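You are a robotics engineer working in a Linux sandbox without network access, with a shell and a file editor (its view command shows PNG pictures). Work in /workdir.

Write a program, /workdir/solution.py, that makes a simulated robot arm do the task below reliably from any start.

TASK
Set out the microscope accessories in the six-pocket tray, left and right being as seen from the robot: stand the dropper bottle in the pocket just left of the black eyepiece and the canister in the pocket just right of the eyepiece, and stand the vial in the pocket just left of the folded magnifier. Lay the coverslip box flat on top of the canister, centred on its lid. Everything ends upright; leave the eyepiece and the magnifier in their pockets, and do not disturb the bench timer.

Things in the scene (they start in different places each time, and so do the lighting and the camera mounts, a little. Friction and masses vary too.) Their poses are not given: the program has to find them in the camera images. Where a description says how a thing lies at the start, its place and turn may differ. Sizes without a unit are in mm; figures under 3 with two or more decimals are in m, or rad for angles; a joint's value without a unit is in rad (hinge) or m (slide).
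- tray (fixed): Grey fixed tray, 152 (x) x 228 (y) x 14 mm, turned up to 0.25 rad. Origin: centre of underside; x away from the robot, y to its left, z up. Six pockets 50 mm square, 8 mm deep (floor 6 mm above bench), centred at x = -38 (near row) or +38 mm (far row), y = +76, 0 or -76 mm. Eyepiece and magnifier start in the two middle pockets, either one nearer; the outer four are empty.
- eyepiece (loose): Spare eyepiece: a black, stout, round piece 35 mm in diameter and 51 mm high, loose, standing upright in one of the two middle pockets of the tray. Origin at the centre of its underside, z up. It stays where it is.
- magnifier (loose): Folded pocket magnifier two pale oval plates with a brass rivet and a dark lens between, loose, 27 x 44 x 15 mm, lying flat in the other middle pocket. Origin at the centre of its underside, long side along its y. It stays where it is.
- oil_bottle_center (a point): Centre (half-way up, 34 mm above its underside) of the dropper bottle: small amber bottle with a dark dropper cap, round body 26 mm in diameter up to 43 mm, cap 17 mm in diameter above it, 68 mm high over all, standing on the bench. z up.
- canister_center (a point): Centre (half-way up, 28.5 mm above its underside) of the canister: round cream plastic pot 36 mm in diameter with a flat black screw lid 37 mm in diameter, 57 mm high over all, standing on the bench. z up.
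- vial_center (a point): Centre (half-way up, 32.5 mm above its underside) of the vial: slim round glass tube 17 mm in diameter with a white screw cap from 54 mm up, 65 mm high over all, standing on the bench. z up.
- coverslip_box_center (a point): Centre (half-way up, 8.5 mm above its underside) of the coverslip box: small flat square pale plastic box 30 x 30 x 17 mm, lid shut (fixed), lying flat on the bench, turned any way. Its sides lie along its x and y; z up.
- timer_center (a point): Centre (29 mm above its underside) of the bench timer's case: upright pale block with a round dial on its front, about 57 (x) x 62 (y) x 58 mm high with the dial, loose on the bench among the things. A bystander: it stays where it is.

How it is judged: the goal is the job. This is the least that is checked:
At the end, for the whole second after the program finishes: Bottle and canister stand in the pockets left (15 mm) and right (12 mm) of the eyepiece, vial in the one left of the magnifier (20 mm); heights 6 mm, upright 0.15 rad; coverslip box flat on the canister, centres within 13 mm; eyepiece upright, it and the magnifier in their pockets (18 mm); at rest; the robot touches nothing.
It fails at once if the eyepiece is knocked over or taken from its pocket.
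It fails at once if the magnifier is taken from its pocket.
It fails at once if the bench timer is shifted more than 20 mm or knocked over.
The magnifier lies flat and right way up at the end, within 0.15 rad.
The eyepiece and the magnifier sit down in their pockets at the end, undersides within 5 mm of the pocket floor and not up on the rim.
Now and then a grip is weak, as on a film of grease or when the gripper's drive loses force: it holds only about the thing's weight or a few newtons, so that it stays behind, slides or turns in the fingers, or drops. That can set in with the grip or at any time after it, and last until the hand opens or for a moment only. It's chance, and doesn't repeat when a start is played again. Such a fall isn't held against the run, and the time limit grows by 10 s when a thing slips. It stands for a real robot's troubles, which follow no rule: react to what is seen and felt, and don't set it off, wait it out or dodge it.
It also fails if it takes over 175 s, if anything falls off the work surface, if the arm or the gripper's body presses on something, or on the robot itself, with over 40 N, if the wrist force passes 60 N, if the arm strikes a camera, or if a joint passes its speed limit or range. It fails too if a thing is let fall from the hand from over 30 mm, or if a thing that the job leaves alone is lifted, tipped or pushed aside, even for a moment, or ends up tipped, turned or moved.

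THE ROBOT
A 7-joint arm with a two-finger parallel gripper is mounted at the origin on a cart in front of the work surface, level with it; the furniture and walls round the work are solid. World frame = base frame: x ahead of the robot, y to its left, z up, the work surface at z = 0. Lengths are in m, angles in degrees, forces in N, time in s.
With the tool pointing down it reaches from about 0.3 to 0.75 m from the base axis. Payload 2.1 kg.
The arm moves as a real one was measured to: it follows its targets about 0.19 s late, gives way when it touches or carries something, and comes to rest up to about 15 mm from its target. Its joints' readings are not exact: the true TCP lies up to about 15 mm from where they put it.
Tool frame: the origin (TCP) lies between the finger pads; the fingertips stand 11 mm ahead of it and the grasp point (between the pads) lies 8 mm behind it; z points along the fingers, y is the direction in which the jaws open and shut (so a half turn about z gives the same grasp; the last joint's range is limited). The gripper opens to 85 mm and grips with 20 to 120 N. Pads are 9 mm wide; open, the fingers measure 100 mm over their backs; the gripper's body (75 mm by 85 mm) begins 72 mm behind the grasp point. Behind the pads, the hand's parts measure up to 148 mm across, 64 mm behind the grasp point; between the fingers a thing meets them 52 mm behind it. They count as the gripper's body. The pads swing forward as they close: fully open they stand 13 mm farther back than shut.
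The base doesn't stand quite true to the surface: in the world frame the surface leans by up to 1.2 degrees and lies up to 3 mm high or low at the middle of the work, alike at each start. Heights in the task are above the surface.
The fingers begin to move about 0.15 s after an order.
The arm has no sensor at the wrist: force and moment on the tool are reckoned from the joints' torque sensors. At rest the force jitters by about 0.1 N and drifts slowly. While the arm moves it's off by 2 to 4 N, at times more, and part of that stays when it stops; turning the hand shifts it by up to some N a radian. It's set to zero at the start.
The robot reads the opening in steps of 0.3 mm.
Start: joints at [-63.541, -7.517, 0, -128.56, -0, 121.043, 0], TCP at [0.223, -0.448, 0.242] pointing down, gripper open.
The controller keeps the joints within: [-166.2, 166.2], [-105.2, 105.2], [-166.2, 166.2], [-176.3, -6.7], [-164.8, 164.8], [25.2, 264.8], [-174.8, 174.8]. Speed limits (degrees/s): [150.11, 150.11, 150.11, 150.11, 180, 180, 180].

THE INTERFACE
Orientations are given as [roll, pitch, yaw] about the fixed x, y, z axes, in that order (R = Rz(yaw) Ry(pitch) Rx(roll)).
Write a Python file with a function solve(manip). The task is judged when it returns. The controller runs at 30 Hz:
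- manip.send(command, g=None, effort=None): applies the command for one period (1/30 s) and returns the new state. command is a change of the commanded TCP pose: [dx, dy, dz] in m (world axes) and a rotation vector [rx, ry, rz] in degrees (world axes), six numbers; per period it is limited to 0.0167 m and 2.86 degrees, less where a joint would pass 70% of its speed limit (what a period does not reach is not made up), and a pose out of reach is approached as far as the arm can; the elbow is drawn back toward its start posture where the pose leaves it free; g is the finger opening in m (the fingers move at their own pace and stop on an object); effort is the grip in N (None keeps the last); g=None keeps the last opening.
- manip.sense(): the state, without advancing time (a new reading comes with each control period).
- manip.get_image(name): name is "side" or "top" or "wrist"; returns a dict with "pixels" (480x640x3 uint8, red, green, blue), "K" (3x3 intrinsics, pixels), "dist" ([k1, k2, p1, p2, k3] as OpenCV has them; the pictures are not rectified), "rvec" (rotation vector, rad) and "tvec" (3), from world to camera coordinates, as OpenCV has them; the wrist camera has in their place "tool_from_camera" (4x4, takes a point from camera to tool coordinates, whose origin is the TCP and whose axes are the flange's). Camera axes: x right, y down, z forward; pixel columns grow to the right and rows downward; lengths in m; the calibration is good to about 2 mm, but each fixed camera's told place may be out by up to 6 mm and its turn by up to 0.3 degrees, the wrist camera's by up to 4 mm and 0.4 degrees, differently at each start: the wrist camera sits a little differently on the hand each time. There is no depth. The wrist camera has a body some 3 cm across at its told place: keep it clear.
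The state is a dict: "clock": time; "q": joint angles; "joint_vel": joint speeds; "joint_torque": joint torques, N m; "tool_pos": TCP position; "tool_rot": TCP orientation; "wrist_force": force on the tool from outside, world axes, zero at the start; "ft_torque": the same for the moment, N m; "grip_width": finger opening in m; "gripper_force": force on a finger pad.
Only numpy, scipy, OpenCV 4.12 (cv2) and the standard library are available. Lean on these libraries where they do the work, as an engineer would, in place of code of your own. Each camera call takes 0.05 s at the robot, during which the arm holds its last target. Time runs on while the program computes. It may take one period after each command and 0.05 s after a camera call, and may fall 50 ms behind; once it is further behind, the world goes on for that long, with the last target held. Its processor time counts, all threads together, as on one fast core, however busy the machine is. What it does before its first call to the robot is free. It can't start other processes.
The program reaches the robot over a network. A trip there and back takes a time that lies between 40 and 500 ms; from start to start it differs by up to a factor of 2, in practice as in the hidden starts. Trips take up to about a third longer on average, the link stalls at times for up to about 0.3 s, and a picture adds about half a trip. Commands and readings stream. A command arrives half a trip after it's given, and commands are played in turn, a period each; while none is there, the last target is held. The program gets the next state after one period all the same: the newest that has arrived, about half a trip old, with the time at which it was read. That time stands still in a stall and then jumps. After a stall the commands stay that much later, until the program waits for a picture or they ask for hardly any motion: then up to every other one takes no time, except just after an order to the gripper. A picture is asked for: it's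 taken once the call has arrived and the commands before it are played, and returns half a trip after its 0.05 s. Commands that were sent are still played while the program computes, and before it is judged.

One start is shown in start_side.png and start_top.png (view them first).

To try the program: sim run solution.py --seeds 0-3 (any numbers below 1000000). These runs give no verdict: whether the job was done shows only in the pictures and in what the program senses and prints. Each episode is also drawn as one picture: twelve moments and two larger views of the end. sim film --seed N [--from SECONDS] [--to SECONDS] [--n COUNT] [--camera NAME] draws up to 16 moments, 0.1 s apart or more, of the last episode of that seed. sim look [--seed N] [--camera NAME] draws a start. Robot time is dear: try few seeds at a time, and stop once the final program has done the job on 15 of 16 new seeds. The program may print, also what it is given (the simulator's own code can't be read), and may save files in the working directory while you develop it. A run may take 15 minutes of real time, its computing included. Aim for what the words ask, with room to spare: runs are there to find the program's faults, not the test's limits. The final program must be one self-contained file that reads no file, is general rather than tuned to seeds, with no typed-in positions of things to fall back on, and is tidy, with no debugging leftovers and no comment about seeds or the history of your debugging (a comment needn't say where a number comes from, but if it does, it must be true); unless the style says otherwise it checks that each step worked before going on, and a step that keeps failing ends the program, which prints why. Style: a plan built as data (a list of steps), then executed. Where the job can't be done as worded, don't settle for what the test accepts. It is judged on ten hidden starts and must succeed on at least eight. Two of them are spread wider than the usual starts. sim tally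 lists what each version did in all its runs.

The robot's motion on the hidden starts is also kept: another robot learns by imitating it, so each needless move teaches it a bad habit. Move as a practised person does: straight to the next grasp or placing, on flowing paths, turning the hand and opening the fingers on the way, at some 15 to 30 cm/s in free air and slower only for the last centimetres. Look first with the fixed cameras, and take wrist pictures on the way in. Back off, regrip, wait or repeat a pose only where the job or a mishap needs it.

View /workdir/start_side.png

View /workdir/start_top.png

```bash
cd /workdir; ls -la; sim --help; nproc; python3 -V; python3 -c "import scipy,numpy,cv2;print(scipy.__version__,numpy.__version__,cv2.__version__)"
```

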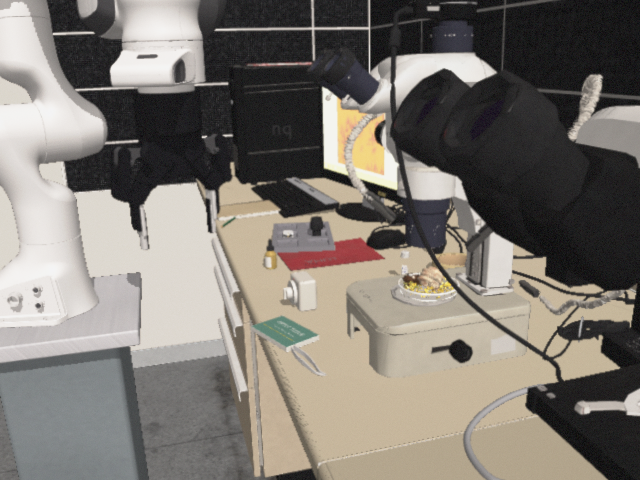

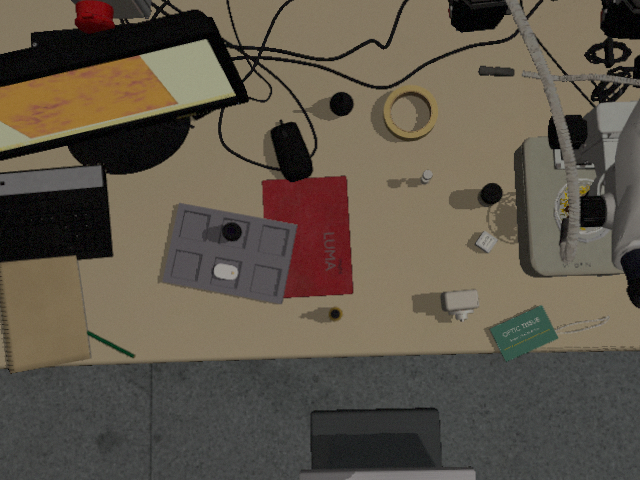

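```text
total 984
drwxr-xr-x  3 agent agent   4096 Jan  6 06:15 .
drwxr-xr-x 23 root  root    4096 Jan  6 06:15 ..
drwxr-xr-x  2 agent agent   4096 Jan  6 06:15 pics
-rw-r--r--  1 agent agent 502057 Jan  1  1970 start_side.png
-rw-r--r--  1 agent agent 491167 Jan  1  1970 start_top.png
usage: sim [-h] {run,look,film,tally} ...

positional arguments:
  {run,look,film,tally}

options:
  -h, --help            show this help message and exit
4
Python 3.13.15
1.16.1 2.3.5 4.12.0
```

```bash
cd /workdir; ls -la pics; for c in run look film tally; do sim $c --help; done; python3 -c "import matplotlib" ; pip list 2>/dev/null
```

```text
total 8
drwxr-xr-x 2 agent agent 4096 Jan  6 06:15 .
drwxr-xr-x 3 agent agent 4096 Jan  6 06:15 ..
usage: sim run [-h] [--seeds SEEDS] [--film] program

positional arguments:
  program

options:
  -h, --help     show this help message and exit
  --seeds SEEDS
  --film
usage: sim look [-h] [--seed SEED] [--camera CAMERA]

options:
  -h, --help       show this help message and exit
  --seed SEED
  --camera CAMERA
usage: sim film [-h] [--seed SEED] [--from START] [--to STOP] [--n N]
                [--camera CAMERA]

options:
  -h, --help       show this help message and exit
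  --seed SEED
  --from START
  --to STOP
  --n N
  --camera CAMERA
usage: sim tally [-h] [program]

positional arguments:
  program

options:
  -h, --help  show this help message and exit
Traceback (most recent call last):
  File "<string>", line 1, in <module>
    import matplotlib
ModuleNotFoundError: No module named 'matplotlib'
```

```bash
cd /workdir; mkdir -p data; cat > cap.py <<'E'
import numpy as np, pickle, time, os
def solve(manip):
    s=manip.sense()
    out={'s':s}
    for n in ('top','side','wrist'):
        out[n]=manip.get_image(n)
        print(n,manip.sense()['clock'])
    k=len(os.listdir('data'))
    pickle.dump(out,open('data/c%03d_%d.pkl'%(k,os.getpid()),'wb'))
    np.set_printoptions(precision=4,suppress=True)
    print(s)
    for n in ('top','side','wrist'): print(n,{a:b for a,b in out[n].items() if a!='pixels'})
E
time sim run cap.py --seeds 0-1; ls data pics; time sim look --seed 2; ls pics
```

```text
seed 0: ran (2.11 s)
  peaks (forces smoothed over 0.04 s; joint_speed as a share of its limit): {'wrist_N': 0.04, 'joint_speed': 0.0}
  printed:
    top 0.1917
    side 0.4667
    wrist 0.7417
    {'clock': 0.0, 'q': array([ -63.5411,   -7.3734,    0.0005, -128.5466,    0.    ,  121.0367,
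              0.0002]), 'joint_vel': array([-0.036 ,  0.0194, -0.0546,  0.0533,  0.0112,  0.0544, -0.0185]), 'joint_torque': array([ -0.1796, -26.5961,  -0.2839,  23.3935,   0.6849,   2.4527,
             0.0377]), 'tool_pos': array([ 0.2227, -0.4475,  0.2412]), 'tool_rot': array([179.9999,   0.1365, -63.5408]), 'wrist_force': array([0., 0., 0.]), 'ft_torque': array([-0.0017, -0.0011, -0.0026]), 'gripper_force': 0.0, 'grip_width': 0.08526}
    top {'K': array([[730.5814,   0.    , 327.9997],
           [  0.    , 730.5814, 240.8719],
           [  0.    ,   0.    ,   1.    ]]), 'dist': array([0.098, 0.   , 0.   , 0.   , 0.   ]), 'rvec': array([ 2.1603, -2.1554,  0.1179]), 'tvec': array([0.0867, 0.5759, 1.2985])}
    side {'K': array([[592.8864,   0.    , 326.7988],
           [  0.    , 592.8864, 232.903 ],
           [  0.    ,   0.    ,   1.    ]]), 'dist': array([-0.0782,  0.    ,  0.    ,  0.    ,  0.    ]), 'rvec': array([ 1.8196, -0.2936,  0.1894]), 'tvec': array([-0.512 ,  0.123 ,  1.1114])}
    wrist {'K': array([[494.7649,   0.    , 316.3934],
           [  0.    , 494.7649, 242.133 ],
           [  0.    ,   0.    ,   1.    ]]), 'dist': array([-0.0721,  0.    ,  0.    ,  0.    ,  0.    ]), 'tool_from_camera': array([[-0.0005,  0.9724,  0.2334, -0.0656],
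           [-1.    , -0.0006,  0.0004, -0.0064],
           [ 0.0005, -0.2334,  0.9724, -0.1604],
           [ 0.    ,  0.    ,  0.    ,  1.    ]])}
seed 1: ran (2.32 s)
  peaks (forces smoothed over 0.04 s; joint_speed as a share of its limit): {'wrist_N': 0.04, 'joint_speed': 0.0}
  printed:
    top 0.25
    side 0.5833
    wrist 0.925
    {'clock': 0.0, 'q': array([ -63.541 ,   -7.3733,    0.0004, -128.5467,    0.    ,  121.037 ,
             -0.    ]), 'joint_vel': array([-0.0303,  0.0339,  0.0197,  0.087 ,  0.016 ,  0.0248, -0.0074]), 'joint_torque': array([ -0.1747, -26.5594,  -0.2663,  23.4372,   0.7175,   2.4668,
             0.0371]), 'tool_pos': array([ 0.2227, -0.4475,  0.2412]), 'tool_rot': array([180.    ,   0.1364, -63.5406]), 'wrist_force': array([0., 0., 0.]), 'ft_torque': array([ 0.0026, -0.0058,  0.0017]), 'gripper_force': 0.0, 'grip_width': 0.08526}
    top {'K': array([[730.5814,   0.    , 327.9997],
           [  0.    , 730.5814, 240.8719],
           [  0.    ,   0.    ,   1.    ]]), 'dist': array([0.098, 0.   , 0.   , 0.   , 0.   ]), 'rvec': array([ 2.1515, -2.1937,  0.0961]), 'tvec': array([0.0812, 0.5415, 1.3081])}
    side {'K': array([[592.8864,   0.    , 326.7988],
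           [  0.    , 592.8864, 232.903 ],
           [  0.    ,   0.    ,   1.    ]]), 'dist': array([-0.0782,  0.    ,  0.    ,  0.    ,  0.    ]), 'rvec': array([ 1.8565, -0.2784,  0.1879]), 'tvec': array([-0.5189,  0.1023,  1.1172])}
    wrist {'K': array([[494.7649,   0.    , 316.3934],
           [  0.    , 494.7649, 242.133 ],
           [  0.    ,   0.    ,   1.    ]]), 'dist': array([-0.0721,  0.    ,  0.    ,  0.    ,  0.    ]), 'tool_from_camera': array([[-0.0005,  0.9724,  0.2334, -0.0656],
           [-1.    , -0.0006,  0.0004, -0.0064],
           [ 0.0005, -0.2334,  0.9724, -0.1604],
           [ 0.    ,  0.    ,  0.    ,  1.    ]])}
2 run
data:
c000_899.pkl
c001_898.pkl

pics:
picture: /workdir/pics/look_1.png
look_1.png

real	0m12.068s
user	0m0.033s
sys	0m0.012s

real	0m3.655s
user	0m0.022s
sys	0m0.007s
```

View /workdir/pics/look_1.png

```bash
cd /workdir; rm data/*; cat > cap.py <<'E'
import numpy as np, pickle, time, os, hashlib
def solve(manip):
    out={'s':manip.sense()}
    for n in ('top','side','wrist'):
        out[n]=manip.get_image(n)
    h='%.5f'%out['top']['tvec'][0]
    pickle.dump(out,open('data/c%s.pkl'%h,'wb'))
    print('ID',h)
E
cat > ren.py <<'E'
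import sys,re,os,glob
seed=None
for l in sys.stdin:
    m=re.match(r'seed (\d+)',l)
    if m: seed=int(m[1])
    m=re.match(r'\s*ID (\S+)',l)
    if m: os.rename('data/c%s.pkl'%m[1],'data/s%03d.pkl'%seed)
E
sim run cap.py --seeds 0-15 | python3 ren.py; ls data
python3 - <<'E'
import pickle,glob,cv2,numpy as np
D=[pickle.load(open(f,'rb')) for f in sorted(glob.glob('data/s*.pkl'))]
for k in range(0,16,4):
    ims=[d['top']['pixels'][:,:,::-1] for d in D[k:k+4]]
    ims=[cv2.resize(i[40:400,100:620],None,fx=1.8,fy=1.8,interpolation=cv2.INTER_CUBIC) for i in ims]
    cv2.imwrite('pics/t%d.png'%k,np.vstack([np.hstack(ims[:2]),np.hstack(ims[2:])]))
E
```

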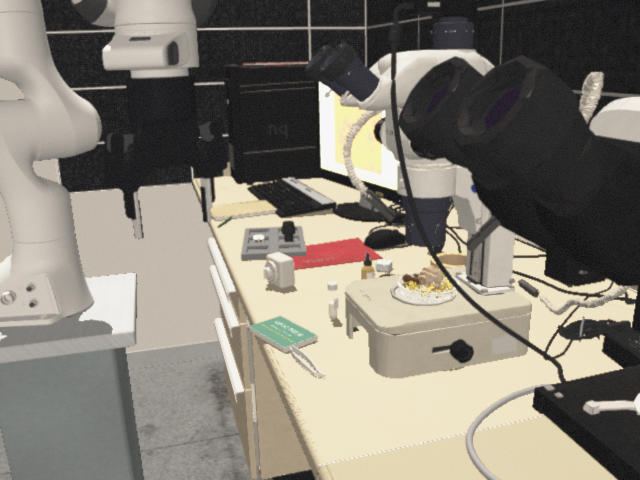

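```text
s000.pkl
s001.pkl
s002.pkl
s003.pkl
s004.pkl
s005.pkl
s006.pkl
s007.pkl
s008.pkl
s009.pkl
s010.pkl
s011.pkl
s012.pkl
s013.pkl
s014.pkl
s015.pkl
```

View /workdir/pics/t0.png

View /workdir/pics/t4.png

View /workdir/pics/t8.png

View /workdir/pics/t12.png

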